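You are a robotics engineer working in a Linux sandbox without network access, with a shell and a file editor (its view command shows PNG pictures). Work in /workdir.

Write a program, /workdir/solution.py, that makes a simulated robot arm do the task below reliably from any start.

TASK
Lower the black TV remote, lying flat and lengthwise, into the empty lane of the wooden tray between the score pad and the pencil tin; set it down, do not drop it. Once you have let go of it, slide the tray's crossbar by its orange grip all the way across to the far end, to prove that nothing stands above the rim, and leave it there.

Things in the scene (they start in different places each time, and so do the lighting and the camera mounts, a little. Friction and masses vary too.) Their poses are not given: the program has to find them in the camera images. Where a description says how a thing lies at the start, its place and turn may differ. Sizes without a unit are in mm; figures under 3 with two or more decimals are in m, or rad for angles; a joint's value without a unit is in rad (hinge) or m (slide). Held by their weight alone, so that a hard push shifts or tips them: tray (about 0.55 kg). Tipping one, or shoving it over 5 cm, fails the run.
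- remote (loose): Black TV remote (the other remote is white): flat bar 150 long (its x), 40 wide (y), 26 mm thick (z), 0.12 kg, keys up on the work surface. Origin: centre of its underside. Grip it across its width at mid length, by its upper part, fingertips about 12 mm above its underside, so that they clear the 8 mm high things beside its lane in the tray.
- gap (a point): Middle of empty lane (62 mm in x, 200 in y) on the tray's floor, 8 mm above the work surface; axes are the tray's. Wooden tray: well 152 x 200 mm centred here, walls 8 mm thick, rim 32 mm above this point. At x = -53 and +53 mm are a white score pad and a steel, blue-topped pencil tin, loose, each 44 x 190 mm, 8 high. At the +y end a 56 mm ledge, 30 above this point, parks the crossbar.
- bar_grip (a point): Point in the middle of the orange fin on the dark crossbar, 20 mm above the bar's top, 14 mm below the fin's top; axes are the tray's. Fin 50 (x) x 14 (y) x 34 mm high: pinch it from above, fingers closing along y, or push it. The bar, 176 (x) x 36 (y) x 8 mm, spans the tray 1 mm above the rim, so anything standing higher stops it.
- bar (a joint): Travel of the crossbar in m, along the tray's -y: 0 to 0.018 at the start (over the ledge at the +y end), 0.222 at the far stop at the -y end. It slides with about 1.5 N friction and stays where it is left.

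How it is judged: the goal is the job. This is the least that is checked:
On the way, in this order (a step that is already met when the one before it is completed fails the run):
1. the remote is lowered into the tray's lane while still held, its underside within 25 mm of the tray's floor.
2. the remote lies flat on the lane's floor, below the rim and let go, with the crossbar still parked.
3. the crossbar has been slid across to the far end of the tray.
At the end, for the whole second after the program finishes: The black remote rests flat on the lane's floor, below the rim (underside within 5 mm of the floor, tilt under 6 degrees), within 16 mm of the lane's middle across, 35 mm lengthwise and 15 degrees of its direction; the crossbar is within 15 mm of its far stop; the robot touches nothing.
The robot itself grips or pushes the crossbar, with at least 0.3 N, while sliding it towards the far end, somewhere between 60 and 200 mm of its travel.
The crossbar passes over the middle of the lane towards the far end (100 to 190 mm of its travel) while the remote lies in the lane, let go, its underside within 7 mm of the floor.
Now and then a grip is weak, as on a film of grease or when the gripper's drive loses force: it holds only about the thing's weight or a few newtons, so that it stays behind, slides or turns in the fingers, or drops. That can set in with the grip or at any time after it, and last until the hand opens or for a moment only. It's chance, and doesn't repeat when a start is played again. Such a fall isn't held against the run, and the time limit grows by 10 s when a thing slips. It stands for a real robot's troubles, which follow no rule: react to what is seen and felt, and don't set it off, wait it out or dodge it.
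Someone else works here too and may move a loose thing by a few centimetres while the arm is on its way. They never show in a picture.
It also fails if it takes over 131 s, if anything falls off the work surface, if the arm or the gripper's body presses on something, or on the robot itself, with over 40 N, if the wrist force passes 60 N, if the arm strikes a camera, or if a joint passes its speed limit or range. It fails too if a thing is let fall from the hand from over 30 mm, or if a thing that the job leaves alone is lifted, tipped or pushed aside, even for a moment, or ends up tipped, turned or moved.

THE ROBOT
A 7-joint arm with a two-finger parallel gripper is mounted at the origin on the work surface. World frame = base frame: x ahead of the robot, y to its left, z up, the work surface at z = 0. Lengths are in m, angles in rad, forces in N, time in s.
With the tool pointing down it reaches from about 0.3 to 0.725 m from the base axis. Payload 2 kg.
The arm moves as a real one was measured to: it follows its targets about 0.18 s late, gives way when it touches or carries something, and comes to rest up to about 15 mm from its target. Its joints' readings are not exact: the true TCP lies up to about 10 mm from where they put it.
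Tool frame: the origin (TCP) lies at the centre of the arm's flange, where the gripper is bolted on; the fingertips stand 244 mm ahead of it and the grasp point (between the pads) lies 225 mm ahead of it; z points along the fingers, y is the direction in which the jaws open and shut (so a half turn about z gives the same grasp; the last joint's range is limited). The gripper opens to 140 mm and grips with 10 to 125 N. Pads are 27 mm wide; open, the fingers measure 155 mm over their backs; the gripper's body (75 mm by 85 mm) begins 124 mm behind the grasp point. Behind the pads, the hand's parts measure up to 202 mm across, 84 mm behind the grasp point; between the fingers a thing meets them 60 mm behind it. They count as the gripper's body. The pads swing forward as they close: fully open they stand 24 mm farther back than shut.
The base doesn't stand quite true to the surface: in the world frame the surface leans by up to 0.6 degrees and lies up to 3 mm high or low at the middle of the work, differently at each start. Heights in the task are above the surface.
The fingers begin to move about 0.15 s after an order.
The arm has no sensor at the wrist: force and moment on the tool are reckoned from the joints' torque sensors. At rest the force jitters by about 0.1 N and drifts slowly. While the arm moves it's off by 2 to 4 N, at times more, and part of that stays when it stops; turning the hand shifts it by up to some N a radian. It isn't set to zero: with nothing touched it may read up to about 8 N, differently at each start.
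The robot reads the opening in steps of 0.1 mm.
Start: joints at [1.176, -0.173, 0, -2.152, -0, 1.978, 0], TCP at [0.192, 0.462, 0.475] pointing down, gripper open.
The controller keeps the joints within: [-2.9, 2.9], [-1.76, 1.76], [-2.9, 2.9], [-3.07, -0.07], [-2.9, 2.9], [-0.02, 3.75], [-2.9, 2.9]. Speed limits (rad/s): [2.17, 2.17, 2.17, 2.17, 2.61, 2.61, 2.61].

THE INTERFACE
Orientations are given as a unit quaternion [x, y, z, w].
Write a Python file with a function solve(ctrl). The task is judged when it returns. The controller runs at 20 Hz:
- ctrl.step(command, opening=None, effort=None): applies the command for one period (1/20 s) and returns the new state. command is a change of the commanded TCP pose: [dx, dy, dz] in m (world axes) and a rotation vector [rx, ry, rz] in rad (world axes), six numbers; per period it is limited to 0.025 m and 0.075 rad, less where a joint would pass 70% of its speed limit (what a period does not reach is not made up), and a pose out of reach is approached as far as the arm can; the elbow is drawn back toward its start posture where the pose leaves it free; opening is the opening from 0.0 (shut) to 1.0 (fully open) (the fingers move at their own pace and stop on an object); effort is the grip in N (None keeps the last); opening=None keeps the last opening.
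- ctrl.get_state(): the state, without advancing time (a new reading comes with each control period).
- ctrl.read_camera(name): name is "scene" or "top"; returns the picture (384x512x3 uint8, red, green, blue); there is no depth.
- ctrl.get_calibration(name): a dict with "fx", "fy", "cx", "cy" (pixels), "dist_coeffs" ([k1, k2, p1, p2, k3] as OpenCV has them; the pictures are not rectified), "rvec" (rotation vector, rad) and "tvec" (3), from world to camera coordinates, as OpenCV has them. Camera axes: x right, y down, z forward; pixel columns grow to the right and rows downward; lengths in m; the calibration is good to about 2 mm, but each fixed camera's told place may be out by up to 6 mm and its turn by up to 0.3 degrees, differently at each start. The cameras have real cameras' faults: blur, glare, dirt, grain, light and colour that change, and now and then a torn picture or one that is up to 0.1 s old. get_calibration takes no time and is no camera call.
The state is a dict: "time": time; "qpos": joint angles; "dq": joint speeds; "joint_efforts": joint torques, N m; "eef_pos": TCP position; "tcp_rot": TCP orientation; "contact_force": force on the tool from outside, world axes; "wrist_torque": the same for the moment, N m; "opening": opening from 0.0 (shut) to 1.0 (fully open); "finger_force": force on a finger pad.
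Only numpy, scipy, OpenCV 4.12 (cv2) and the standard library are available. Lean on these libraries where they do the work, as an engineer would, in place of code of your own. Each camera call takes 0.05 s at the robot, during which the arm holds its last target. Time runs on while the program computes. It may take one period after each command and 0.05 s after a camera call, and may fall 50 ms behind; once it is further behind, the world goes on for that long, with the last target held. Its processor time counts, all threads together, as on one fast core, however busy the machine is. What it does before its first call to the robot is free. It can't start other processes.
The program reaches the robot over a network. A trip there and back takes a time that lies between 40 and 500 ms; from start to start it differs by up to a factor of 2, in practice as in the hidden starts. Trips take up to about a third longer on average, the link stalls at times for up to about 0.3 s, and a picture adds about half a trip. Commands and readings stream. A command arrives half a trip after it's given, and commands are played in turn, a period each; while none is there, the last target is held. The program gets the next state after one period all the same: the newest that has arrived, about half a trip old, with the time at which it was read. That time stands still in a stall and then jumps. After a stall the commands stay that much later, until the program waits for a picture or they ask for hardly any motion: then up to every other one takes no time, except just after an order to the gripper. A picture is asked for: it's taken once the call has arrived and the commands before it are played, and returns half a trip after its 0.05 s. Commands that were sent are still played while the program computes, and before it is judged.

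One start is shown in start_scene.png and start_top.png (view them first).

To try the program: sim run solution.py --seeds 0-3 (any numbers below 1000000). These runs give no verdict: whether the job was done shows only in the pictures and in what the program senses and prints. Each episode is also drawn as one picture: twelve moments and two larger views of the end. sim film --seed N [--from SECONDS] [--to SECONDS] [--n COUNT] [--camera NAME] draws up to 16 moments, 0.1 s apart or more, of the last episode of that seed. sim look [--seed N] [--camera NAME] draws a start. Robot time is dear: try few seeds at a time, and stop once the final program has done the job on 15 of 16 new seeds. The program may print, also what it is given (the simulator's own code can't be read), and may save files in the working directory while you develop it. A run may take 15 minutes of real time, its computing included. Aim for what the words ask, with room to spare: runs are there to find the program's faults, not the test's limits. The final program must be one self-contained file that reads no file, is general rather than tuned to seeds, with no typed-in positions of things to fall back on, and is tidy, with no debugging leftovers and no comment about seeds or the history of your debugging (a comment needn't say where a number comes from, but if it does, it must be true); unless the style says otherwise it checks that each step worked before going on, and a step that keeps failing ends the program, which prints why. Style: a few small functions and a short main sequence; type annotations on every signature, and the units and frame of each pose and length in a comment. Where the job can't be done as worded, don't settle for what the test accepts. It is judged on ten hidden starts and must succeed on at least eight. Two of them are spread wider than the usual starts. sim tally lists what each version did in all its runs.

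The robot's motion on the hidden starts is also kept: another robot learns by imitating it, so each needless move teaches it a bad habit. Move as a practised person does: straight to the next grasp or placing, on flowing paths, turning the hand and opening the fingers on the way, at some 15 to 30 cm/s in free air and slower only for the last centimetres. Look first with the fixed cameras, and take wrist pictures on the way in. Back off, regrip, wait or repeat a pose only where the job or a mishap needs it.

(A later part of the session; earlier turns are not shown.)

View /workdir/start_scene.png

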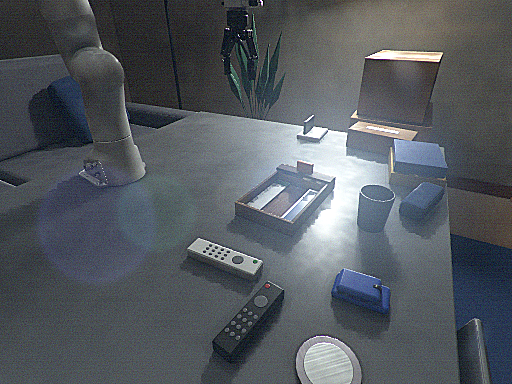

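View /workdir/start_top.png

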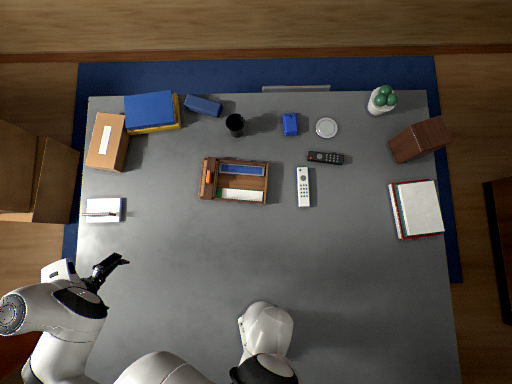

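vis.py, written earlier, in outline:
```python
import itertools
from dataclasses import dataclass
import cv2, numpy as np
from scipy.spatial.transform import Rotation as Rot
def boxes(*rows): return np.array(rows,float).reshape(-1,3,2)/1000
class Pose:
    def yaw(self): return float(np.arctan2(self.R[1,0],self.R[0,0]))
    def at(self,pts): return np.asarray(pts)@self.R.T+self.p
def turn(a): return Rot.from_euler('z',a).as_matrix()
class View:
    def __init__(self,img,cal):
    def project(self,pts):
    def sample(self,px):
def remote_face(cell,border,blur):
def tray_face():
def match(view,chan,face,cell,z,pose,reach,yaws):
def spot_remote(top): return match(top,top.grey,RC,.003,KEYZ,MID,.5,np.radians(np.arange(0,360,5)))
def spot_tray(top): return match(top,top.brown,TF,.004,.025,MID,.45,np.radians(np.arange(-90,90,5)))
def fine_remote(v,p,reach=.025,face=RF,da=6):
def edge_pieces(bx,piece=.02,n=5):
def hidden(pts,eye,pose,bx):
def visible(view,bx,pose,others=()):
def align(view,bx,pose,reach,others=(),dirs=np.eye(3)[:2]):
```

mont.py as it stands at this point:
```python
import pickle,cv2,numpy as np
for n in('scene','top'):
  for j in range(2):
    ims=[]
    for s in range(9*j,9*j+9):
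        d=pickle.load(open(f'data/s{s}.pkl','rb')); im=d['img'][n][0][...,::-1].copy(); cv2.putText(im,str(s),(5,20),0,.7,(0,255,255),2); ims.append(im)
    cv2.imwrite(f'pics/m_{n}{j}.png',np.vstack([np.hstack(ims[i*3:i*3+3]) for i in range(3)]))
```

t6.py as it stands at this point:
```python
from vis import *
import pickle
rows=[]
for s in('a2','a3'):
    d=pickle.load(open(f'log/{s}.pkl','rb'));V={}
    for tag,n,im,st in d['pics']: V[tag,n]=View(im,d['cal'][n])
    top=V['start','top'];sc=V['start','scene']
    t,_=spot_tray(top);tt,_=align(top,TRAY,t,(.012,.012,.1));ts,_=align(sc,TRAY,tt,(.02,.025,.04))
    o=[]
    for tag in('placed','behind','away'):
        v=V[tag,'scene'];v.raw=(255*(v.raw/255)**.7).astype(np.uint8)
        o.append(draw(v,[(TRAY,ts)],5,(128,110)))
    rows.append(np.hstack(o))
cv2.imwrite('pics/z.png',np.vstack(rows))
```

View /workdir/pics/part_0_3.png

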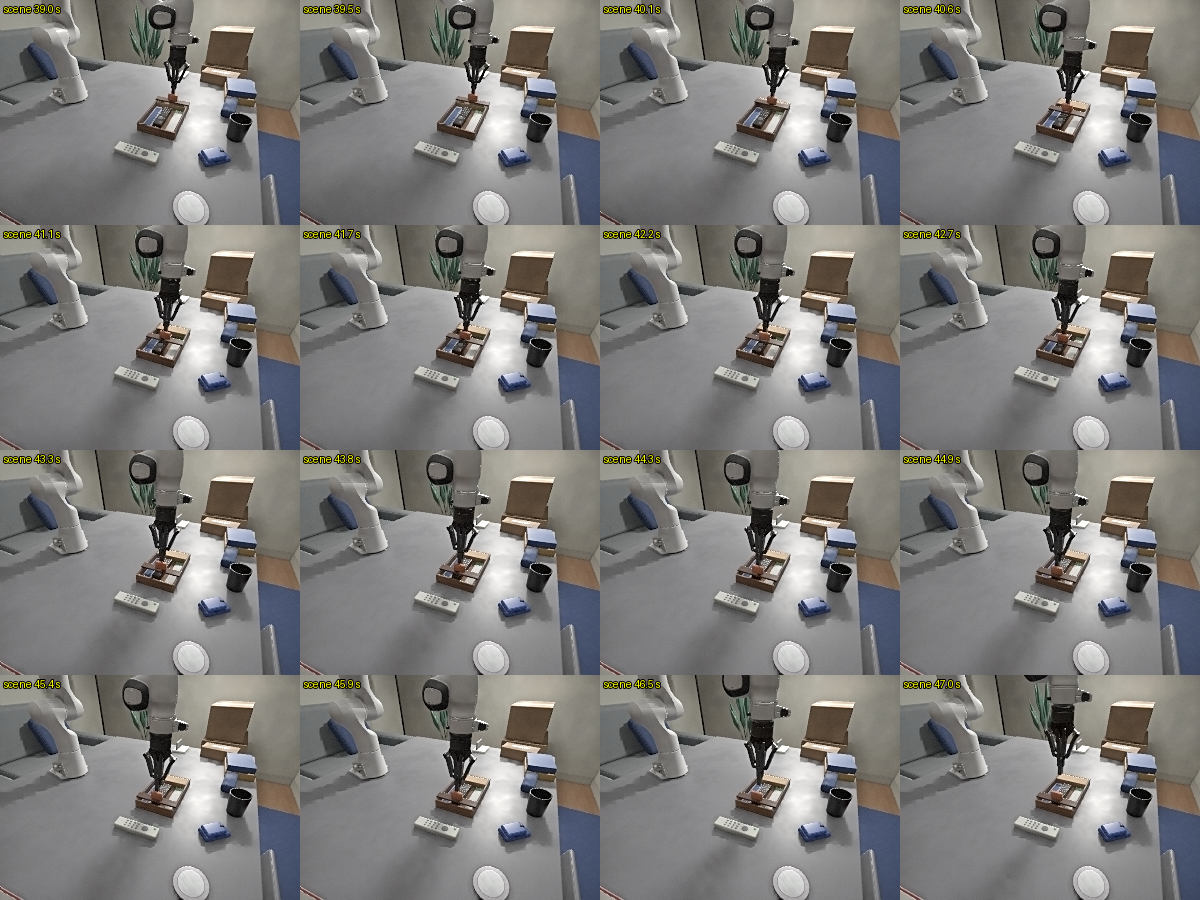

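```bash
cd /workdir; python3 - <<'E'
import cv2,numpy as np
im=cv2.imread('pics/part_0_3.png');print(im.shape)
o=[]
for i in range(16):
    f=im[(i//4)*225:(i//4+1)*225,(i%4)*300:(i%4+1)*300]
    c=cv2.resize(f[85:150,128:198],None,fx=6,fy=6,interpolation=cv2.INTER_CUBIC);cv2.line(c,(0,330),(420,330),(0,255,0));cv2.line(c,(54,0),(54,390),(0,255,0));o.append(c)
cv2.imwrite('pics/z.png',np.vstack([np.hstack(o[i:i+4]) for i in range(0,16,4)]))
E
```

View /workdir/pics/z.png

```text
(900, 1200, 3)
```

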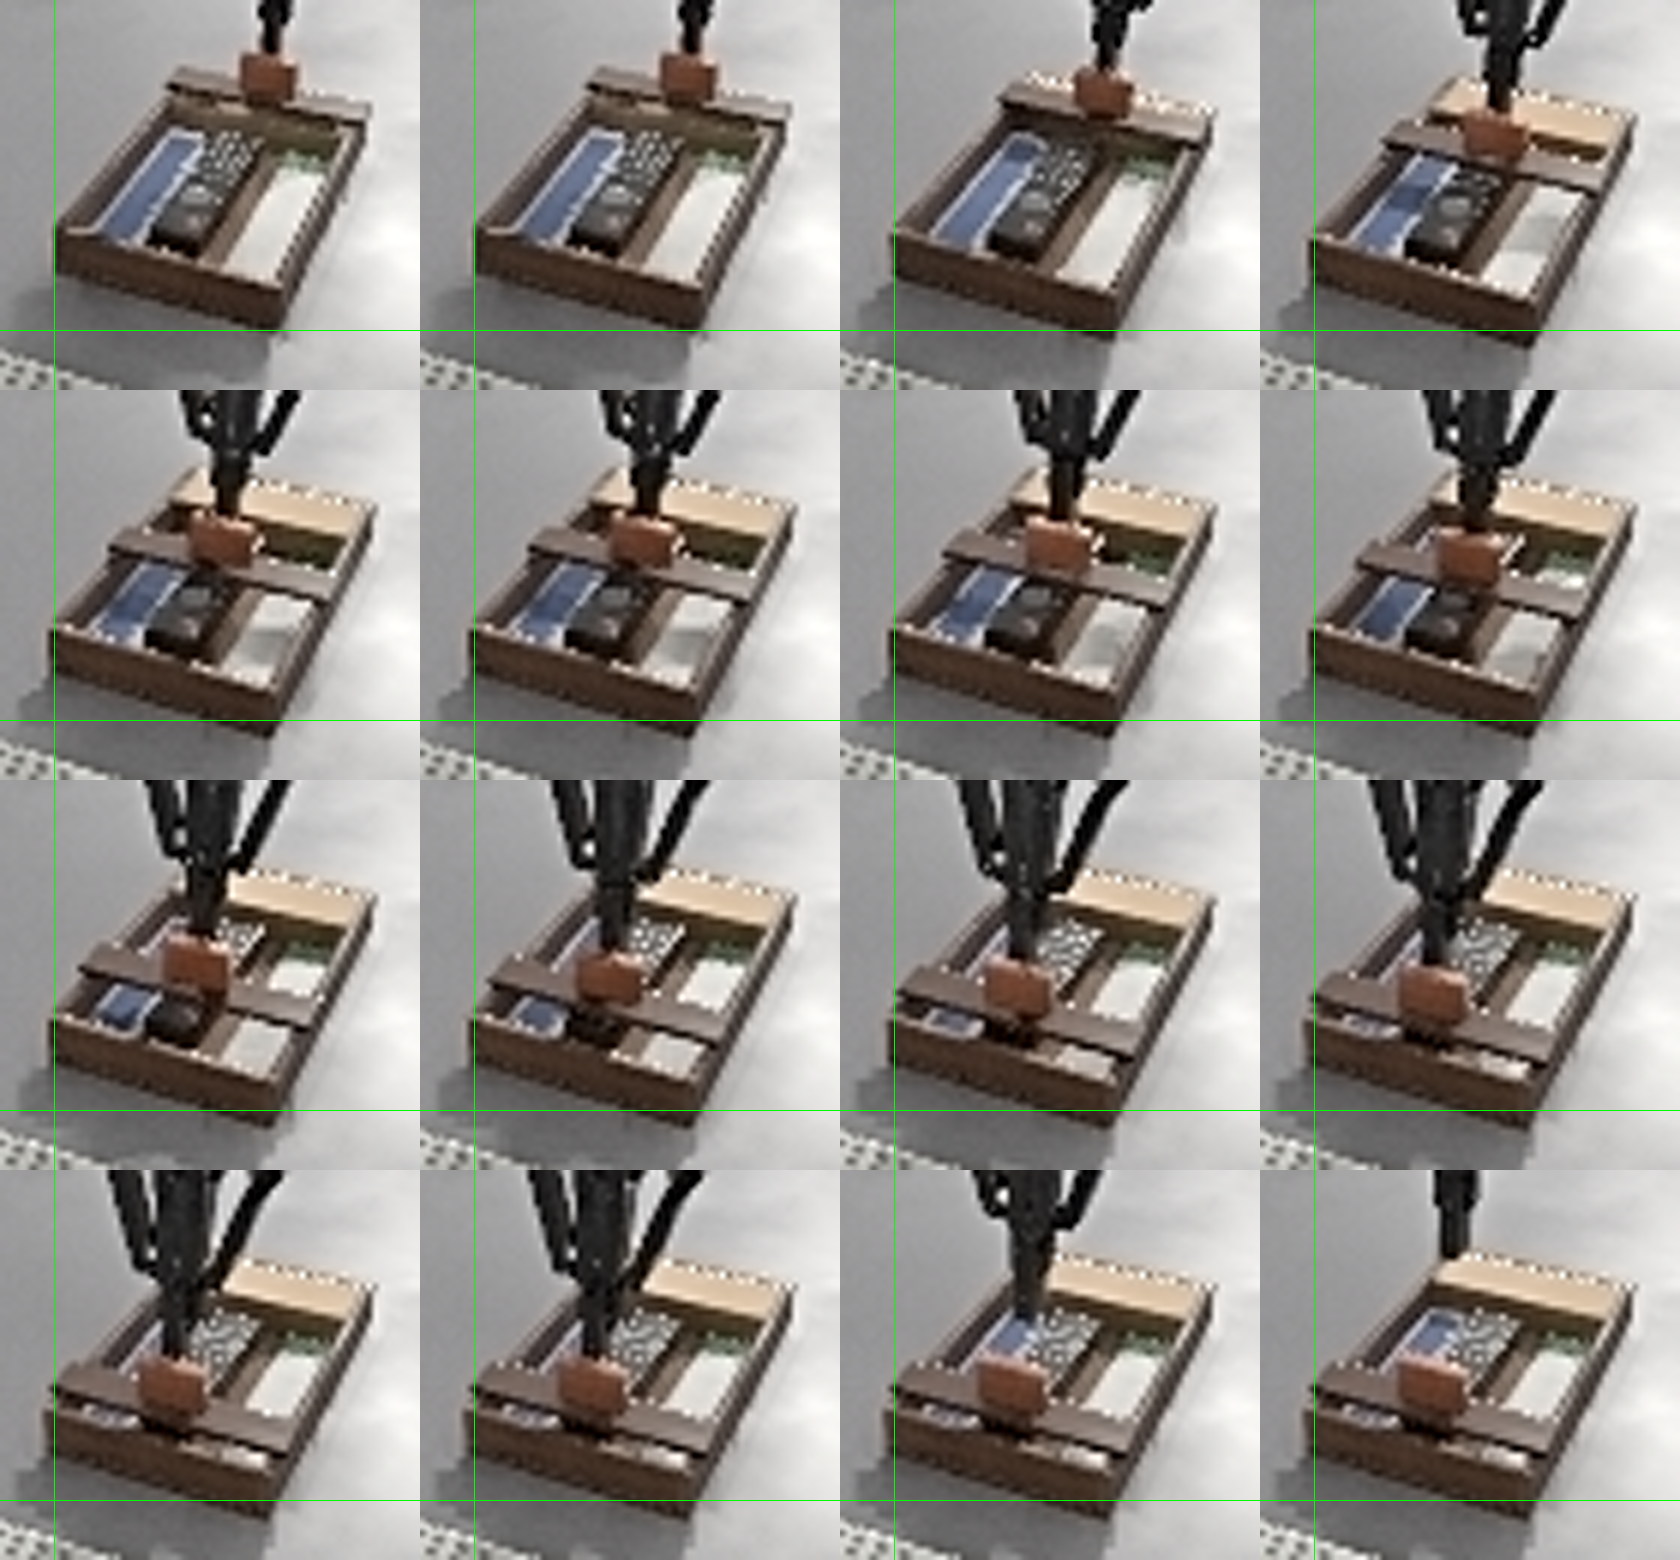

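```bash
cd /workdir; cat > t7.py <<'E'
from vis import *
import pickle,time
np.set_printoptions(suppress=True,linewidth=200,precision=2)
G=lambda a,s:cv2.GaussianBlur(a,(0,0),s)
def feats(raw):
    l=np.log(raw.astype(np.float32)+25)
    return np.dstack([l.mean(2),l[...,0]-l[...,1:].mean(2)])
def bp(a,cell,s1,s2,sq):
    return np.tanh((G(a,s1/cell)-G(a,s2/cell))/sq)
def face(cell,hw,s1,s2,sq):
    x,y=np.meshgrid(np.arange(-72,72.1,.5),np.arange(-hw,hw+.1,.5))
    f=np.zeros((*x.shape,2),np.float32)
    for cx,cy,r,v in [(27,0,12,(.5,0)),(61,10,4.5,(.3,.8))]+[(cx,cy,3.8,(.6,0)) for cx in(-48,-33,-18,-3) for cy in(-11,0,11)]:
        f[np.hypot(x-cx,y-cy)<r]=v
    k=int(cell*2)
    return bp(G(f,3),.5,s1,s2,sq)[::k,::k].copy()
def m2(view,F,cell,pose,reach,yaws,s1,s2,sq):
    ch=feats(view.raw);c=cell/1000;n=int(reach/c); size=np.array(F.shape[1::-1])+2*n;S=[];P=[]
    for yaw in yaws:
        R=turn(yaw)@pose.R
        corner=pose.p+R@np.r_[-(size-1)/2*c,KEYZ]
        H=view.P@np.r_[np.c_[R[:,:2]*c,corner],[[0,0,1]]]
        patch=cv2.warpPerspective(ch,H,size.tolist(),flags=cv2.INTER_CUBIC|cv2.WARP_INVERSE_MAP,borderMode=cv2.BORDER_REPLICATE)
        S.append(cv2.matchTemplate(bp(patch,cell,s1,s2,sq),F,cv2.TM_CCOEFF_NORMED))
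    S=np.array(S);k,j,i=np.unravel_index(S.argmax(),S.shape);R=turn(yaws[k])@pose.R
    best=S.max();w=int(5/cell);S[:,max(0,j-w):j+w+1,max(0,i-w):i+w+1]=0
    return Pose(pose.p+R[:,:2]@(np.array([i,j])-n)*c,R),best,S.max()
cases=[]
for s in range(18):
    d=pickle.load(open(f'data/s{s}.pkl','rb'));top=View(d['img']['top'][0],d['cal']['top']);sc=View(d['img']['scene'][0],d['cal']['scene'])
    cases.append((s,sc,spot_remote(top)[0],None))
for s,sg in(('a2',1),('a3',-1)):
    d=pickle.load(open(f'log/{s}.pkl','rb'));V={(t,n):(View(im,d['cal'][n]),st) for t,n,im,st in d['pics']}
    top=V['start','top'][0];t,_=spot_tray(top);tt,_=align(top,TRAY,t,(.012,.012,.1));ts,_=align(V['start','scene'][0],TRAY,tt,(.02,.025,.04))
    for tag in('hover','hover2','close'): cases.append((s+tag,V[tag,'scene'][0],spot_remote(top)[0],None))
    for tag,z in(('over',.054),('over2',.053),('placed',.008),('behind',.008)):
        cases.append((s+tag,V[tag,'scene'][0],Pose(ts.at([0,0,z]),turn(sg*np.pi/2)@ts.R),ts))
for hw,s1,s2,sq in[(15,1,5,.1),(15,1.5,5,.2),(15,1.5,8,.2),(15,1,3.5,.1),(17,1,5,.2),(15,1,5,.05),(15,1,5,10)]:
    F=face(1,hw,s1,s2,sq);r=[m2(v,F,1,p,.035,np.radians(np.arange(-6,6.1,1.5)),s1,s2,sq) for n,v,p,t in cases]
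    b=np.array([x[1] for x in r]);c=np.array([x[2] for x in r])
    print(hw,s1,s2,sq,'start min %.2f ratio %.2f'%(b[:18].min(),(b/c)[:18].min()));print('  ',b[18:]);print('  ',(b/c)[18:])
    print('  ',[(((x[0].p-k[3].p)@k[3].R*1e3)[:2].round().tolist(),round(np.degrees(x[0].yaw-k[2].yaw))) for x,k in zip(r,cases) if k[3]])
E
python3 t7.py; python3 - <<'E'
import pickle,numpy as np
for s,t,r in(('a2',5.2,(.57,-.24)),('a3',4.9,(.514,-.385))):
    d=pickle.load(open(f'/workdir/log/{s}.pkl','rb'));l=min(d['log'],key=lambda l:abs(l[3]['time']-t));print(l[3]['eef_pos']-[*r,.225])
E
```

```text
15 1 5 0.1 start min 0.52 ratio 1.51
   [0.56 0.51 0.44 0.49 0.5  0.51 0.65 0.62 0.58 0.59 0.38 0.37 0.4  0.58]
   [1.97 1.69 1.48 1.38 1.44 1.52 1.63 2.09 1.87 1.78 1.31 1.41 1.22 1.61]
   [([-4.0, 11.0], -1), ([-6.0, 11.0], -1), ([-4.0, 11.0], -1), ([-10.0, 12.0], -3), ([-4.0, 5.0], 0), ([-5.0, 1.0], 0), ([-6.0, 2.0], 0), ([-6.0, 1.0], -2)]
15 1.5 5 0.2 start min 0.61 ratio 1.45
   [0.58 0.54 0.46 0.55 0.55 0.56 0.71 0.68 0.63 0.64 0.43 0.42 0.45 0.66]
   [2.12 1.85 1.54 1.44 1.46 1.5  1.54 1.97 1.81 1.71 1.2  1.41 1.26 1.62]
   [([-4.0, 11.0], -1), ([-6.0, 11.0], -1), ([-4.0, 11.0], -1), ([-10.0, 12.0], -3), ([-5.0, 5.0], 0), ([-5.0, 1.0], 0), ([-7.0, 2.0], 0), ([-6.0, 1.0], -2)]
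15 1.5 8 0.2 start min 0.59 ratio 1.33
   [0.56 0.53 0.46 0.48 0.47 0.46 0.7  0.67 0.62 0.64 0.38 0.37 0.42 0.63]
   [1.77 1.63 1.42 1.34 1.35 1.37 1.37 1.73 1.62 1.74 1.08 1.27 1.15 1.54]
   [([-4.0, 11.0], -1), ([-6.0, 11.0], -1), ([-4.0, 12.0], -1), ([-10.0, 12.0], -3), ([-6.0, 5.0], 0), ([-6.0, 1.0], 0), ([-7.0, 2.0], 0), ([-6.0, 1.0], -2)]
15 1 3.5 0.1 start min 0.51 ratio 1.60
   [0.55 0.49 0.41 0.48 0.5  0.51 0.64 0.58 0.55 0.57 0.39 0.38 0.42 0.59]
   [2.3  1.94 1.96 1.48 1.52 1.64 1.87 1.71 1.54 1.48 1.62 1.58 1.32 1.74]
   [([-4.0, 11.0], -1), ([-6.0, 11.0], -1), ([-4.0, 11.0], -1), ([-10.0, 12.0], -3), ([-4.0, 5.0], 0), ([-4.0, 1.0], 0), ([-6.0, 2.0], 0), ([-6.0, 2.0], 0)]
17 1 5 0.2 start min 0.49 ratio 1.45
   [0.44 0.41 0.37 0.5  0.5  0.49 0.61 0.54 0.48 0.51 0.4  0.39 0.4  0.55]
   [1.8  1.57 1.37 1.41 1.43 1.41 1.55 1.65 1.39 1.58 1.26 1.43 1.07 1.45]
   [([-5.0, 11.0], -1), ([-6.0, 11.0], -1), ([-5.0, 12.0], -1), ([-10.0, 12.0], -3), ([-5.0, 5.0], 0), ([-6.0, 1.0], 1), ([-6.0, 2.0], 0), ([-6.0, 2.0], 0)]
15 1 5 0.05 start min 0.46 ratio 1.52
   [0.53 0.49 0.41 0.45 0.45 0.46 0.59 0.58 0.54 0.54 0.34 0.34 0.36 0.52]
   [1.85 1.61 1.43 1.34 1.41 1.5  1.67 2.   1.84 1.88 1.32 1.39 1.22 1.56]
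   [([-4.0, 11.0], -1), ([-6.0, 11.0], -1), ([-4.0, 11.0], -1), ([-10.0, 12.0], -3), ([-4.0, 5.0], 0), ([-5.0, 1.0], 0), ([-6.0, 2.0], 0), ([-6.0, 2.0], 0)]
15 1 5 10 start min 0.62 ratio 1.50
   [0.6  0.55 0.47 0.59 0.6  0.63 0.76 0.68 0.66 0.66 0.49 0.46 0.5  0.69]
   [2.03 2.25 1.76 1.51 1.54 1.52 1.66 1.61 1.5  1.46 1.3  1.53 1.31 1.65]
   [([-4.0, 11.0], -1), ([-6.0, 11.0], -1), ([-4.0, 12.0], -1), ([-10.0, 12.0], -3), ([-4.0, 5.0], 0), ([-5.0, 1.0], 0), ([-6.0, 2.0], 0), ([-6.0, 1.0], -2)]
[-0.06040302  0.09305252  0.1685377 ]
[-0.09670957  0.22991376  0.20012567]
```

```bash
cd /workdir; cat > solution.py <<'E'
"""Set the black remote down in the tray's lane, then slide the crossbar across.

Lengths are in m, angles in rad and forces in N, unless a comment says mm.
Poses are in the world frame. The cameras and the arm each place things some mm
off, so what has to be exact is measured relatively: the remote against the tray
in one picture, and the height of the work surface by touch.
"""
import itertools
from dataclasses import dataclass
from typing import Any, Callable, Sequence

import cv2
import numpy as np
from scipy.interpolate import BPoly
from scipy.spatial.transform import Rotation

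Array = np.ndarray
UP = np.array([0.0, 0.0, 1.0])
PERIOD = 0.05          # s
TRIES = 4

# The hand. Its "tip" is the point on the tool axis where the shut fingertips stand.
TIP = np.array([0.0, 0.0, 0.244])  # tool frame
STROKE = 0.140
PICK_WIDTH = 0.080     # opening with which the remote is approached
RELEASE_WIDTH = 0.060
HELD_WIDTHS = (0.033, 0.046)       # openings that mean the remote is between the pads
GRIP_FORCE = 60.0
TOUCH_FORCE = 0.3      # on a finger pad
GRIP_HEIGHT = 0.013    # fingertips above the remote's underside
STICTION = 0.002       # by which the arm stops short of its target when rising

FAST, SLOW, CREEP = 0.28, 0.10, 0.03  # m/s
ACCELERATION = 0.6     # m/s^2
TURN_RATE = 1.15       # rad/s

# Tray frame: the axes of the task, origin on the work surface under the lane's middle.
FLOOR, RIM, BAR_TOP = 0.008, 0.040, 0.049  # z
BAR_PARKED, BAR_STOP = 0.129, -0.084       # y of the bar: mid start range, far stop
FIN_TO_TIP = 0.0205    # y from the fin's middle to the tip while the fingers push it
# Boxes as (x0, x1, y0, y1, z0, z1) in mm: four walls, ledge, pad and tin; bar and fin.
TRAY_BOXES = np.reshape([
    (-84, -76, -100, 156, 0, 40), (76, 84, -100, 156, 0, 40),
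    (-84, 84, -108, -100, 0, 40), (-84, 84, 156, 164, 0, 40), (-76, 76, 100, 156, 0, 38),
    (-75, -31, -95, 95, 8, 16), (31, 75, -95, 95, 8, 16)], (-1, 3, 2)) / 1000
BAR_BOXES = np.reshape([(-88, 88, -18, 18, 41, 49), (-25, 25, -7, 7, 49, 83)], (-1, 3, 2)) / 1000


class Failure(Exception):
    """A step has failed for good."""


class Mishap(Exception):
    """The remote is not where it should be and has to be picked up again."""


@dataclass(frozen=True)
class Pose:
    """A thing's origin p (m) and rotation matrix R, in the world frame."""
    p: Array
    R: Array

    def world(self, local: Any) -> Array:
        return np.asarray(local) @ self.R.T + self.p

    def local(self, world: Array) -> Array:
        return (world - self.p) @ self.R

    def moved(self, shift: Array) -> "Pose":
        return Pose(self.p + shift, self.R)


def turns(axis: str, limit: float, step: float) -> Array:
    """Rotation matrices about one axis, from -limit to +limit degrees."""
    angles = np.arange(-limit, limit + step / 2, step)
    return Rotation.from_euler(axis, angles[:, None], degrees=True).as_matrix()


# ---------------------------------------------------------------- seeing

class View:
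    """One undistorted picture in log colours, with its camera's geometry."""

    def __init__(self, picture: Array, cal: dict) -> None:
        k = np.array([[cal["fx"], 0, cal["cx"]], [0, cal["fy"], cal["cy"]], [0, 0, 1]])
        rot = cv2.Rodrigues(np.asarray(cal["rvec"]))[0]
        self.projection = k @ np.c_[rot, cal["tvec"]]
        self.eye = -rot.T @ cal["tvec"]  # the camera's place, world frame
        maps = cv2.initUndistortRectifyMap(k, np.asarray(cal["dist_coeffs"]), None, k,
                                           picture.shape[1::-1], cv2.CV_32FC1)
        log = np.log(cv2.remap(picture, *maps, cv2.INTER_CUBIC).astype(np.float32) + 25)
        self.colours = cv2.GaussianBlur(log, (0, 0), 0.7)
        self.tones = cv2.transform(log, np.array([[1 / 3, 1 / 3, 1 / 3], [1, -0.5, -0.5]]))

    def pixels(self, points: Array) -> Array:
        """Where world points appear in the picture."""
        h = points @ self.projection[:, :3].T + self.projection[:, 3]
        return h[..., :2] / h[..., 2:]


class Face:
    """The pattern on top of a thing, as brightness and redness, in cells of `cell` mm.

    It lies `height` mm above the thing's origin. Shading broader than `grain` mm is ignored.
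    """

    def __init__(self, paint: Callable[[Array, Array], Array], half_size: tuple[int, int],
                 height: float, cell: int, grain: int, weights: tuple[float, float]) -> None:
        self.height, self.cell = height / 1000, cell / 1000
        self.window, self.weights = (grain // cell | 1,) * 2, np.diag(weights)
        axes = [np.arange(-2 * (h // cell) * cell, 2 * (h // cell) * cell + 1) / 2 for h in half_size]
        fine = cv2.GaussianBlur(paint(*np.meshgrid(*axes)), (0, 0), 2.5 + cell / 2)
        self.pattern = self.detail(fine[::2 * cell, ::2 * cell].astype(np.float32))

    def detail(self, tones: Array) -> Array:
        return cv2.transform(tones - cv2.blur(tones, self.window), self.weights)


def paint_keys(x: Array, y: Array) -> Array:
    """The remote's twelve keys, dial and red key at (x, y), mm in its own frame."""
    spots = [(kx, ky, 3.8, (0.6, 0)) for kx in (-48, -33, -18, -3) for ky in (-11, 0, 11)]
    spots += [(27, 0, 12, (0.5, 0)), (61, 10, 4.5, (0.3, 0.8))]
    return sum((np.hypot(x - sx, y - sy) < r)[..., None] * np.array(tone) for sx, sy, r, tone in spots)


def paint_wood(x: Array, y: Array) -> Array:
    """The tray's bare wood at (x, y), mm in its own frame."""
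    covered = (abs(abs(x) - 53) < 22) & (abs(y) < 95)
    return ((abs(x) < 84) & (y > -108) & (y < 164) & ~covered)[..., None] * np.array([0.0, 1.0])


KEYS = Face(paint_keys, (72, 15), 27.5, cell=1, grain=15, weights=(1, 1))
KEYS_COARSE = Face(paint_keys, (72, 16), 27.5, cell=4, grain=28, weights=(1, 1))
WOOD = Face(paint_wood, (108, 186), 25, cell=6, grain=200, weights=(0, 1))
KEYS_SCORE, WOOD_SCORE, EDGE_SCORE = 0.3, 0.5, 0.4  # least scores that count as found


def match(view: View, face: Face, guess: Pose, reach: float, rotations: Array) -> tuple[Pose, float]:
    """Best pose and correlation of a face, within reach of a guess and turned in its own axes."""
    margin = round(reach / face.cell)
    size = np.array(face.pattern.shape[1::-1]) + 2 * margin
    best = guess, -1.0
    for rot in guess.R @ rotations:
        corner = guess.p + rot @ np.r_[(1 - size) / 2 * face.cell, face.height]
        warp = view.projection @ np.vstack([np.c_[rot[:, :2] * face.cell, corner], UP])
        patch = cv2.warpPerspective(view.tones, warp, size.tolist(), borderMode=cv2.BORDER_REPLICATE,
                                    flags=cv2.INTER_LINEAR | cv2.WARP_INVERSE_MAP)
        scores = cv2.matchTemplate(face.detail(patch), face.pattern, cv2.TM_CCOEFF_NORMED)
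        _, score, _, cell = cv2.minMaxLoc(scores)
        if score > best[1]:
            best = Pose(guess.p + rot[:, :2] @ (np.array(cell) - margin) * face.cell, rot), score
    return best


def visible_edges(view: View, boxes: Array, pose: Pose, blockers: Array) -> Array:
    """The boxes' edges in 20 mm pieces of five world points, less those that blockers hide."""
    pieces = []
    for box, axis in itertools.product(boxes, range(3)):
        (start, end), side, other = np.roll(box, -axis, 0)
        count = 5 * max(1, round((end - start) / 0.02))
        along = start + (np.arange(count) + 0.5) / count * (end - start)
        for u, v in itertools.product(side, other):
            pieces.append(np.roll(np.c_[along, np.tile((u, v), (count, 1))], axis, 1))
    points = np.concatenate(pieces)[:, None, :, None]
    crossings = (blockers + [3e-4, -3e-4] - points) / (pose.local(view.eye)[:, None] - points)
    hidden = (crossings.max(3).min(2) > crossings.min(3).max(2).clip(0)).any(1)
    return pose.world(points.reshape(-1, 5, 3)[~hidden.reshape(-1, 5).any(1)])


def fit_edges(view: View, boxes: Array, pose: Pose, blockers: Array,
              reach: Sequence[float]) -> tuple[Pose, float]:
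    """Shift and turn a pose by up to reach (own x, own y, yaw) to lay its edges on the picture's."""
    edges = visible_edges(view, boxes, pose, blockers)
    pixels, middles = view.pixels(edges), edges[:, 2]
    runs = pixels[:, -1] - pixels[:, 0]
    lengths = np.linalg.norm(runs, axis=1, keepdims=True)
    normals = runs[:, ::-1] * [1, -1] / lengths
    # Pixels that each piece moves across itself per unit of x, y and yaw.
    rates = np.array([np.sum((view.pixels(middles + 1e-3 * way) - pixels[:, 2]) * normals, 1) / 1e-3
                      for way in (pose.R[:, 0], pose.R[:, 1], np.cross(UP, middles - pose.p))])
    # The contrast along each piece, for every quarter pixel that it might be moved.
    half = int(6 * np.max(reach @ abs(rates))) + 8
    probes = pixels[:, None] + np.arange(-half, half + 1)[:, None, None] / 4 * normals[:, None, None]
    colours = cv2.remap(view.colours, probes.reshape(len(edges), -1, 2).astype(np.float32), None,
                        cv2.INTER_LINEAR, borderMode=cv2.BORDER_REPLICATE)
    profiles = cv2.blur(colours.reshape(len(edges), -1, 5, 3).mean(2), (3, 1))
    contrast = np.linalg.norm(np.gradient(profiles, 0.25, axis=1), axis=2)
    merit = np.sqrt(contrast + 0.01) * lengths / lengths.sum()
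    best, span = np.zeros(3), np.array(reach)
    for _ in range(3):
        steps = np.ceil(span * abs(rates).max(1)).astype(int) + 2 * (span > 0)
        grid = np.meshgrid(*[np.linspace(-s, s, 2 * n + 1) for s, n in zip(span, steps)])
        trials = best + np.stack(grid, -1).reshape(-1, 3)
        columns = (np.rint(4 * trials @ rates).astype(int) + half).clip(0, 2 * half)
        scores = merit[np.arange(len(edges)), columns].sum(1)
        best, span = trials[scores.argmax()], span / np.maximum(steps, 1)
    turn = Rotation.from_rotvec(best[2] * UP).as_matrix()
    return Pose(pose.world([best[0], best[1], 0]), turn @ pose.R), scores.max()


def find_tray(view: View, guess: Pose, reach: float, bar_y: float = BAR_PARKED) -> Pose | None:
    """The tray as this camera places it, with its bar at about bar_y in the tray frame."""
    blockers = np.r_[TRAY_BOXES, BAR_BOXES + np.array([0, bar_y, 0])[:, None]]
    tray, _ = fit_edges(view, TRAY_BOXES, guess, blockers, (reach, reach, 0.06))
    tray, score = fit_edges(view, TRAY_BOXES, tray, blockers, (0.002, 0.002, 0.01))
    return tray if score > EDGE_SCORE else None


def find_bar(view: View, tray: Pose, guess_y: float, reach: float) -> float:
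    """The bar's y in the tray frame."""
    guess = Pose(tray.world([0, guess_y, 0]), tray.R)
    bar, _ = fit_edges(view, BAR_BOXES, guess, BAR_BOXES, (0, reach, 0))
    return tray.local(bar.p)[1]


def find_remote(view: View, guess: Pose, reach: float, rotations: Array) -> Pose | None:
    """The remote as this camera places it, at the guess's height."""
    remote, _ = match(view, KEYS, guess, reach, rotations)
    remote, score = match(view, KEYS, remote, 0.003, turns("z", 1.5, 0.75))
    return remote if score > KEYS_SCORE else None


# ---------------------------------------------------------------- moving

def swing(width: float) -> float:
    """How far the fingertips stand behind the tip at this opening."""
    return 0.024 * (width / STROKE) ** 2.4


class Arm:
    """Streams the tip's target pose (world frame) and keeps the readings."""

    def __init__(self, ctrl: Any) -> None:
        self.ctrl = ctrl
        self.states = [ctrl.get_state()]
        self.target = self.hand
        self.speed = 0.0
        self.surface: float | None = None  # z that the arm reads at the work surface, once felt

    @property
    def hand(self) -> Pose:
        return tip_pose(self.states[-1])

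    @property
    def width(self) -> float:
        return self.states[-1]["opening"] * STROKE

    @property
    def pad_force(self) -> float:
        return self.states[-1]["finger_force"]

    def touching(self) -> bool:
        return self.pad_force > TOUCH_FORCE

    def empty(self) -> bool:
        return not HELD_WIDTHS[0] < self.width < HELD_WIDTHS[1]

    def step(self, target: Pose, width: float | None = None) -> None:
        shift = target.world(-TIP) - self.target.world(-TIP)
        turn = Rotation.from_matrix(target.R @ self.target.R.T).as_rotvec()
        opening = None if width is None else width / STROKE
        self.states.append(self.ctrl.step(np.r_[shift, turn], opening, GRIP_FORCE))
        self.target = target

    def hold(self, seconds: float, width: float | None = None,
             until: Callable[[], bool] = lambda: False) -> None:
        self.speed = 0.0
        for _ in range(round(seconds / PERIOD)):
            self.step(self.target, width)
            width = None
            if until():
                return

    def move(self, points: Sequence[Array], speed: float, end_speed: float = 0.0,
             rot: Array | None = None, width: float | None = None,
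             until: Callable[[], bool] = lambda: False) -> bool:
        """Follow the Bezier curve with these control points; True if `until` cut it short.

        The hand turns to rot on the way, and the fingers go to width after a quarter of it.
        """
        start = self.target
        curve = BPoly(np.array([start.p, *points])[:, None], [0, 1])
        knots = np.linspace(0, 1, 100)
        arc = np.r_[0, np.cumsum(np.linalg.norm(np.diff(curve(knots), axis=0), axis=1))]
        turn = Rotation.from_matrix(np.eye(3) if rot is None else rot @ start.R.T).as_rotvec()
        speed = min(speed, 0.6 * TURN_RATE * arc[-1] / (np.linalg.norm(turn) + 1e-9))
        done = 0.0
        while done < arc[-1]:
            braking = np.sqrt(end_speed ** 2 + 1.4 * ACCELERATION * (arc[-1] - done))
            self.speed = min(speed, braking, self.speed + ACCELERATION * PERIOD)
            done = min(done + self.speed * PERIOD, arc[-1])
            share = np.clip((done / arc[-1] - 0.1) / 0.9, 0, 1)
            turned = Rotation.from_rotvec(turn * share ** 2 * (3 - 2 * share)).as_matrix()
            self.step(Pose(curve(np.interp(done, arc, knots)), turned @ start.R),
                      width if done > arc[-1] / 4 else None)
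            if until():
                self.speed = 0.0
                return True
        self.speed = min(self.speed, end_speed)
        return False

    def rise(self, height: float, width: float | None = None) -> None:
        self.move([self.target.p + height * UP], FAST, width=width)

    def look(self, camera: str) -> View:
        picture = self.ctrl.read_camera(camera)
        self.states.append(self.ctrl.get_state())
        self.speed = 0.0
        return View(picture, self.ctrl.get_calibration(camera))

    def see(self, camera: str, find: Callable[[View], Any]) -> Any:
        """What `find` makes of a picture, or of a second one if it finds nothing; else None."""
        found = find(self.look(camera))
        return find(self.look(camera)) if found is None else found

    def grip_rotation(self, thing: Pose) -> Array:
        """The tool's rotation with its x along the thing's x: the nearer one the wrist allows."""
        outward = thing.p / np.linalg.norm(thing.p)
        options = [thing.R * [1, -1, -1], thing.R * [-1, 1, -1]]
        allowed = [rot for rot in options if rot[:, 0] @ outward > np.cos(2.4)]
        return max(allowed, key=lambda rot: rot[:, 0] @ self.target.R[:, 0])


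def tip_pose(state: dict) -> Pose:
    rot = Rotation.from_quat(state["tcp_rot"]).as_matrix()
    return Pose(state["eef_pos"] + rot @ TIP, rot)


# ---------------------------------------------------------------- the job

@dataclass
class Scene:
    """Tray and remote as the scene camera places them, and the shifts from there to
    the mean of both cameras, which is the better guess of where the arm finds them."""
    tray: Pose
    remote: Pose
    tray_shift: Array
    remote_shift: Array
    eye: Array  # the scene camera's place


def spot(view: View, face: Face, least: float) -> Pose | None:
    """Search all that the arm can reach for a face."""
    workspace = Pose(np.array([0.45, 0.0, 0.0]), np.eye(3))
    pose, score = match(view, face, workspace, 0.56, turns("z", 177, 6))
    return pose if score > least else None


def survey(arm: Arm, fallen: bool) -> Scene:
    """Find tray and remote with both cameras. A fallen remote may lie aslant and on something."""
    for _ in range(TRIES):
        top, side = arm.look("top"), arm.look("scene")
        tray_top, remote_top = spot(top, WOOD, WOOD_SCORE), spot(top, KEYS_COARSE, KEYS_SCORE)
        tray_top = tray_top and find_tray(top, tray_top, 0.012)
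        tray = tray_top and find_tray(side, tray_top, 0.025)
        remote_top = remote_top and find_remote(top, remote_top, 0.006, turns("z", 4, 2))
        if not (tray and remote_top):
            continue
        slants = turns("y", 24, 2) if fallen else turns("z", 2, 2)
        remote = find_remote(side, remote_top, 0.09 if fallen else 0.025, slants)
        if not remote:
            continue
        if fallen:
            remote, remote_top = triangulate(side, remote, top, remote_top, tray_top.p - tray.p)
        return Scene(tray, remote, (tray_top.p - tray.p) / 2,
                     (remote_top.p - remote.p) * [0.5, 0.5, 0], side.eye)
    raise Failure("the cameras do not show the " + ("remote with its keys up" if tray else "tray"))


def triangulate(side: View, in_side: Pose, top: View, in_top: Pose, offset: Array) -> tuple[Pose, Pose]:
    """Slide two sightings of the remote along their rays until they are only `offset` apart."""
    rays = [view.eye - pose.p - KEYS.height * UP for view, pose in ((side, in_side), (top, in_top))]
    slides = np.linalg.lstsq(np.c_[rays[0], -rays[1]], in_top.p - in_side.p - offset, rcond=None)[0]
    height = max(0.0, in_side.p[2] + slides[0] * rays[0][2])
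    return tuple(pose.moved(ray * (height - pose.p[2]) / ray[2])
                 for pose, ray in zip((in_side, in_top), rays))


def approach(arm: Arm, scene: Scene) -> None:
    """Stop just short of the remote, clear of the camera's line of sight, and find it again."""
    away = (scene.remote.p - scene.eye) * [1, 1, 0]
    hover = scene.remote.p + scene.remote_shift + 0.05 * away / np.linalg.norm(away) + 0.075 * UP
    arch = 0.15 * np.linalg.norm(hover - arm.target.p)
    arm.move([hover + 0.3 * (arm.target.p - hover) * [1, 1, 0] + arch * UP, hover], FAST,
             rot=arm.grip_rotation(scene.remote), width=PICK_WIDTH)
    remote = arm.see("scene", lambda view: find_remote(view, scene.remote, 0.07, turns("z", 30, 3)))
    if not remote:
        raise Mishap("the remote is no longer where it was")
    scene.remote = remote


def pick(arm: Arm, scene: Scene) -> float:
    """Grip the remote; returns how far its underside then is below the tip."""
    remote = scene.remote.moved(scene.remote_shift)
    rot = arm.grip_rotation(remote)
    if arm.surface is None:
        # Vision leaves the height over 10 mm open, the grip needs 4: feel for the surface.
        arm.move([remote.p + 0.07 * UP, remote.p + 0.006 * UP], 0.15, CREEP, rot, until=arm.touching)
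        touched = arm.touching() or arm.move([remote.p - 0.06 * UP], CREEP, until=arm.touching)
        surface = arm.hand.p[2] + swing(PICK_WIDTH)
        if not touched or abs(surface) > 0.017:
            raise Mishap("the fingertips did not come down on the work surface")
        arm.surface = surface
        arm.move([remote.p + (surface + GRIP_HEIGHT + STICTION) * UP], 0.15)
    else:
        grip = remote.world(GRIP_HEIGHT * UP) + (arm.surface - STICTION) * UP
        arm.move([grip + 0.06 * remote.R[:, 2], grip], SLOW, rot=rot, until=arm.touching)
    arm.hold(0.2)
    arm.hold(2.0, width=0.0, until=lambda: arm.pad_force > GRIP_FORCE / 2 or arm.width < HELD_WIDTHS[0])
    if arm.empty() or arm.pad_force < GRIP_FORCE / 2:
        raise Mishap("the fingers have no firm hold of the remote")
    return arm.hand.p[2] - arm.surface - remote.p[2]


def lane_pose(tray: Pose, height: float) -> Pose:
    """A remote's pose along the lane's middle, at this height above the work surface."""
    return Pose(tray.world(height * UP), np.c_[tray.R[:, 1], -tray.R[:, 0], UP])


def carry(arm: Arm, scene: Scene, hang: float) -> None:
    """Bring the remote just above the rim, over the lane."""
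    lane = lane_pose(scene.tray, arm.surface + hang + RIM + 0.015).moved(scene.tray_shift)
    start = arm.target.p
    # Bow toward the base when far out, where taller things stand.
    bow = np.array([-2 * max(0.0, (start[0] + lane.p[0]) / 2 - 0.55), 0, 0])
    over = np.r_[start[:2], lane.p[2]]
    points = [over + 0.03 * UP, (over + lane.p) / 2 + bow + 0.02 * UP, lane.p + 0.04 * UP, lane.p]
    if arm.move(points, FAST, rot=arm.grip_rotation(lane), until=arm.empty):
        raise Mishap("the remote slipped out of the fingers")


def held_remote(arm: Arm, scene: Scene, flip: Array, height: Callable[[], float]) -> Pose:
    """Look at tray and held remote; it may have swivelled about the line between the pads."""
    def find(view: View) -> Pose | None:
        scene.tray = find_tray(view, scene.tray, 0.004) or scene.tray
        guess = Pose(np.r_[(arm.hand.p - scene.tray_shift)[:2], height()], arm.hand.R * flip)
        return find_remote(view, guess, 0.03, turns("y", 20, 2))

    arm.hold(0.3)
    remote = arm.see("scene", find)
    if arm.empty() or not remote:
        raise Mishap("the remote is not in the fingers")
    return remote


def set_down(arm: Arm, scene: Scene, hang: float, flip: Array) -> None:
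    """Lower the remote until it bears on the lane's floor, in the middle, and let go."""
    for _ in range(TRIES):
        remote = held_remote(arm, scene, flip, lambda: arm.hand.p[2] - arm.surface - hang)
        lane = lane_pose(scene.tray, FLOOR)
        level = lane.R * np.r_[[np.sign(lane.R[:, 0] @ remote.R[:, 0])] * 2, 1]
        rot = level @ remote.R.T @ arm.target.R if remote.R[2, 2] < np.cos(0.1) else arm.target.R
        goal = np.r_[(arm.target.p + lane.p - remote.p)[:2], arm.surface + hang + FLOOR - 0.006]
        arm.move([goal + 0.04 * UP, goal + 0.012 * UP], SLOW, CREEP, rot, until=arm.empty)
        arm.move([goal], CREEP, until=arm.empty)
        for _ in range(TRIES):
            remote = held_remote(arm, scene, flip, lambda: FLOOR)
            bearing = arm.hand.p[2] - arm.target.p[2] > 0.004
            if bearing:
                break
            arm.move([arm.target.p - 0.005 * UP], CREEP)
        if bearing and np.all(abs(scene.tray.local(remote.p)[:2]) < (0.008, 0.02)):
            arm.move([np.r_[arm.target.p[:2], arm.hand.p[2] + STICTION]], SLOW)
            arm.hold(0.35, width=RELEASE_WIDTH)
            return
        arm.rise(0.035)
    raise Failure("the remote does not come to rest in the middle of the lane")


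def go_behind_bar(arm: Arm, scene: Scene) -> float:
    """Hop over the fin, check that the remote lies in the lane, and return the bar's y."""
    def find(view: View) -> float | None:
        scene.tray = find_tray(view, scene.tray, 0.012) or scene.tray
        lane = lane_pose(scene.tray, FLOOR)
        both_ways = np.r_[turns("z", 8, 2), turns("z", 8, 2) * [-1, -1, 1]]
        remote = find_remote(view, lane, 0.04, both_ways)
        if remote and np.all(abs(scene.tray.local(remote.p)[:2]) < (0.013, 0.028)):
            return find_bar(view, scene.tray, BAR_PARKED, 0.011)
        return None

    behind = scene.tray.world([0, BAR_PARKED + FIN_TO_TIP + 0.024, arm.surface + BAR_TOP + 0.012])
    behind += scene.tray_shift
    apex = arm.surface + 0.145
    arm.move([np.r_[arm.target.p[:2], apex], np.r_[behind[:2], apex], behind], FAST, width=0.0)
    bar_y = arm.see("scene", find)
    if bar_y is None:
        raise Mishap("the remote does not lie flat in the lane")
    return bar_y


def slide_bar(arm: Arm, scene: Scene, bar_y: float) -> None:
    """Push the fin to the far stop. The fingertips lean on the bar, so that the tray stays put."""
    def find(view: View) -> float | None:
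        tray = find_tray(view, scene.tray, 0.025, BAR_STOP)
        return tray and find_bar(view, tray, BAR_STOP + 0.015, 0.025)

    ahead, first = -scene.tray.R[:, 1], len(arm.states)
    start = arm.target.p
    leaning = np.r_[start[:2], arm.surface + BAR_TOP - 0.007]
    arm.move([start + 0.035 * ahead], 0.06, 0.06)
    arm.move([start + 0.045 * ahead, leaning + 0.05 * ahead, leaning + 0.07 * ahead], SLOW, SLOW)
    arm.move([leaning + 0.17 * ahead], 0.13, 0.13)
    touches = [tip_pose(s).p for s in arm.states[first:] if s["finger_force"] > TOUCH_FORCE]
    if not touches:
        raise Failure("the fingers did not meet the crossbar's grip")
    left = (touches[0] - arm.target.p) @ ahead + bar_y - BAR_STOP
    for _ in range(TRIES):
        arm.move([arm.target.p + (left + 0.004) * ahead], 0.13)
        arm.hold(0.3)
        bar_y = arm.see("scene", find)
        if bar_y is None:
            raise Failure("the tray is out of sight")
        left = bar_y - BAR_STOP
        if left < 0.006:
            return
    raise Failure("the crossbar does not reach the far stop")


def stand_aside(arm: Arm, start: Pose) -> None:
    """Open the hand and withdraw toward its start, until the top camera sees the work again."""
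    arm.hold(0.35, width=PICK_WIDTH)
    arm.move([np.r_[arm.target.p[:2], start.p[2]], start.p], FAST, rot=start.R)


def place_remote(arm: Arm) -> tuple[Scene, float]:
    """Get the remote into the lane, starting afresh after a mishap; returns the scene and the bar's y."""
    start = arm.target
    for attempt in range(TRIES):
        scene = survey(arm, fallen=attempt > 0)
        try:
            approach(arm, scene)
            hang = pick(arm, scene)
            flip = np.sign(np.diag(arm.target.R.T @ scene.remote.R))  # tool axes to remote axes
            carry(arm, scene, hang)
            set_down(arm, scene, hang, flip)
            return scene, go_behind_bar(arm, scene)
        except Mishap as mishap:
            print(f"Mishap: {mishap}.")
            stand_aside(arm, start)
    raise Failure(f"the remote is not in the lane after {TRIES} tries")


def solve(ctrl: Any) -> None:
    arm = Arm(ctrl)
    try:
        scene, bar_y = place_remote(arm)
        slide_bar(arm, scene, bar_y)
        print("Done: the remote lies in the lane and the crossbar is at the far end.")
    except Failure as failure:
        print(f"Stopped: {failure}.")
    arm.rise(0.07)
E
cat > t8.py <<'E'
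from solution import *
import pickle,time
np.set_printoptions(suppress=True,linewidth=200,precision=2)
f=lambda p:np.r_[p.p[:2]*1000,np.degrees(np.arctan2(p.R[1,0],p.R[0,0]))].round(1)
W=Pose(np.array([0.45, 0.0, 0.0]), np.eye(3))
for s in range(18):
    d=pickle.load(open(f'data/s{s}.pkl','rb'));t0=time.process_time()
    top=View(d['img']['top'][0],d['cal']['top']);sc=View(d['img']['scene'][0],d['cal']['scene'])
    t,a=match(top,WOOD,W,.56,turns('z',177,6));t1=time.process_time();r,b=match(top,KEYS_COARSE,W,.56,turns('z',177,6));t2=time.process_time()
    tt=find_tray(top,t,.012);ts=find_tray(sc,tt,.025);t3=time.process_time()
    rt,c=match(top,KEYS,r,.006,turns('z',4,2));rs,e=match(sc,KEYS,rt,.025,turns('z',2,2))
    t4=time.process_time();_,g=match(sc,KEYS,rs.moved(np.array([-.15,.0,0])),.07,turns('z',30,3));t5=time.process_time()
    print(s,np.array([a,b,c,e,g]),f(t),f(tt),f(ts)-f(tt),f(rt),f(rs)-f(rt),'%.1f'%(find_bar(sc,ts,.129,.02)*1e3),np.diff([t0,t1,t2,t3,t4,t5]))
E
python3 t8.py
```

```text
0 [0.73 0.73 0.75 0.6  0.13] [551.6 147.4 -21. ] [549.  145.1 -19.5] [-13.1   7.8   0.4] [ 519.2 -116.5  -89. ] [-10.1   6.8   0. ] 147.5 [0.31 0.69 0.24 0.05 0.29]
1 [0.78 0.79 0.78 0.82 0.23] [525.2  91.4  -9. ] [525.5  92.6  -9.2] [  6.1 -13.   -0.7] [ 394.8 -125.  -105. ] [  7.2 -12.9   2. ] 122.3 [0.34 0.72 0.13 0.05 0.3 ]
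2 [0.78 0.66 0.65 0.79 0.32] [456.9 -20.5 -15. ] [456.6 -21.1 -16.4] [-6.6 -1.3  0.4] [ 573.  -239.7   13. ] [-6.8 -1.6  0. ] 128.7 [0.32 0.67 0.22 0.06 0.27]
3 [0.79 0.72 0.74 0.78 0.13] [557.5  11.6   3. ] [557.8  12.6   3. ] [ 0.6 -0.7  0.6] [ 513.4 -387.  -125. ] [2.5 2.  2. ] 127.9 [0.32 0.71 0.12 0.05 0.29]
4 [0.82 0.8  0.79 0.76 0.24] [458.8  53.6  -3. ] [459.4  53.9  -2.1] [-3.2  7.6  0.2] [ 574.8 -192.3   39. ] [-0.8  5.8  0. ] 134.6 [0.27 0.66 0.13 0.04 0.3 ]
5 [0.75 0.69 0.78 0.72 0.12] [574.8  59.2  -9. ] [578.   59.7  -8.6] [-0.4 -3.2 -0.1] [ 491.2 -309.2    5. ] [ 6.5 -5.5  0. ] 122.3 [0.33 0.76 0.14 0.03 0.31]
6 [0.76 0.53 0.6  0.65 0.2 ] [487.5 142.2  -3. ] [487.6 141.2  -5. ] [-1.5  9.  -0.3] [ 625.1 -106.1 -157. ] [ 0.3  7.6 -2. ] 124.6 [0.33 0.76 0.24 0.05 0.3 ]
7 [0.77 0.71 0.75 0.64 0.17] [568.3 133.1  -9. ] [565.6 132.4 -11. ] [-1.1  7.3  0.1] [ 556.7 -146.4 -131. ] [0.4 3.6 2. ] 137.5 [0.35 0.77 0.12 0.05 0.3 ]
8 [0.77 0.75 0.77 0.74 0.19] [490.5 127.9   9. ] [493.2 126.7  11.6] [ 9.4 -6.4  0. ] [ 517.  -207.8   91. ] [ 8.  -1.8  0. ] 132.1 [0.33 0.74 0.2  0.05 0.31]
9 [0.7  0.63 0.65 0.79 0.29] [525.8  97.    9. ] [526.   97.1  11.3] [-13.1   0.9  -0.2] [ 668.6 -133.2  -49. ] [-9.9  0.7  0. ] 125.0 [0.33 0.7  0.13 0.05 0.3 ]
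10 [0.77 0.69 0.76 0.78 0.19] [556.4  95.7 -15. ] [559.   94.6 -13.9] [ 0.2  8.9 -0.5] [ 536.8 -210.7   33. ] [1.7 4.7 0. ] 128.6 [0.34 0.72 0.15 0.05 0.28]
11 [0.75 0.73 0.8  0.75 0.19] [484.8 140.9 -21. ] [487.  139.3 -18.9] [ 6.4 -9.6  0.3] [ 589.9 -150.5  -51. ] [ 4.5 -6.7  2. ] 131.2 [0.34 0.71 0.2  0.05 0.31]
12 [0.79 0.6  0.72 0.71 0.21] [422.1 214.3   9. ] [423.8 215.3   7.1] [  4.2 -12.9  -0.1] [ 449.5 -470.7 -173. ] [ 2.3 -3.9 -2. ] 125.4 [0.36 0.79 0.19 0.06 0.32]
13 [0.72 0.59 0.65 0.83 0.14] [643.2 145.6  -9. ] [646.5 144.2  -9.2] [-8.2 -4.2 -0.3] [ 462.  -179.2   75. ] [-6.8 -2.3  0. ] 131.6 [0.35 0.79 0.14 0.05 0.3 ]
14 [0.72 0.73 0.73 0.69 0.41] [667.1  70.6  15. ] [670.8  68.5  14.5] [-1.5  0.4 -0.2] [ 602.2 -328.2 -171. ] [-2.8 -1.5  0. ] 128.3 [0.36 0.76 0.17 0.05 0.27]
15 [0.77 0.68 0.74 0.83 0.17] [540. 243. -15.] [542.3 241.9 -17.8] [ 1.2 -7.  -0.4] [ 454.  -305.5   77. ] [  5.8 -10.6   0. ] 126.0 [0.33 0.78 0.12 0.05 0.31]
16 [0.75 0.61 0.71 0.8  0.13] [555.3 -60.6   3. ] [558.  -63.2   5.7] [ 5.5  7.  -0.6] [ 460.3 -333.8   53. ] [6. 8. 0.] 123.9 [0.3  0.74 0.18 0.05 0.27]
17 [0.77 0.76 0.8  0.74 0.16] [538.   95.4  -9. ] [538.   91.9  -5.6] [ 6.6 -3.2  0.3] [ 425.5 -252.4 -125. ] [ 9.6 -7.4  2. ] 124.2 [0.36 0.75 0.15 0.06 0.28]
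```

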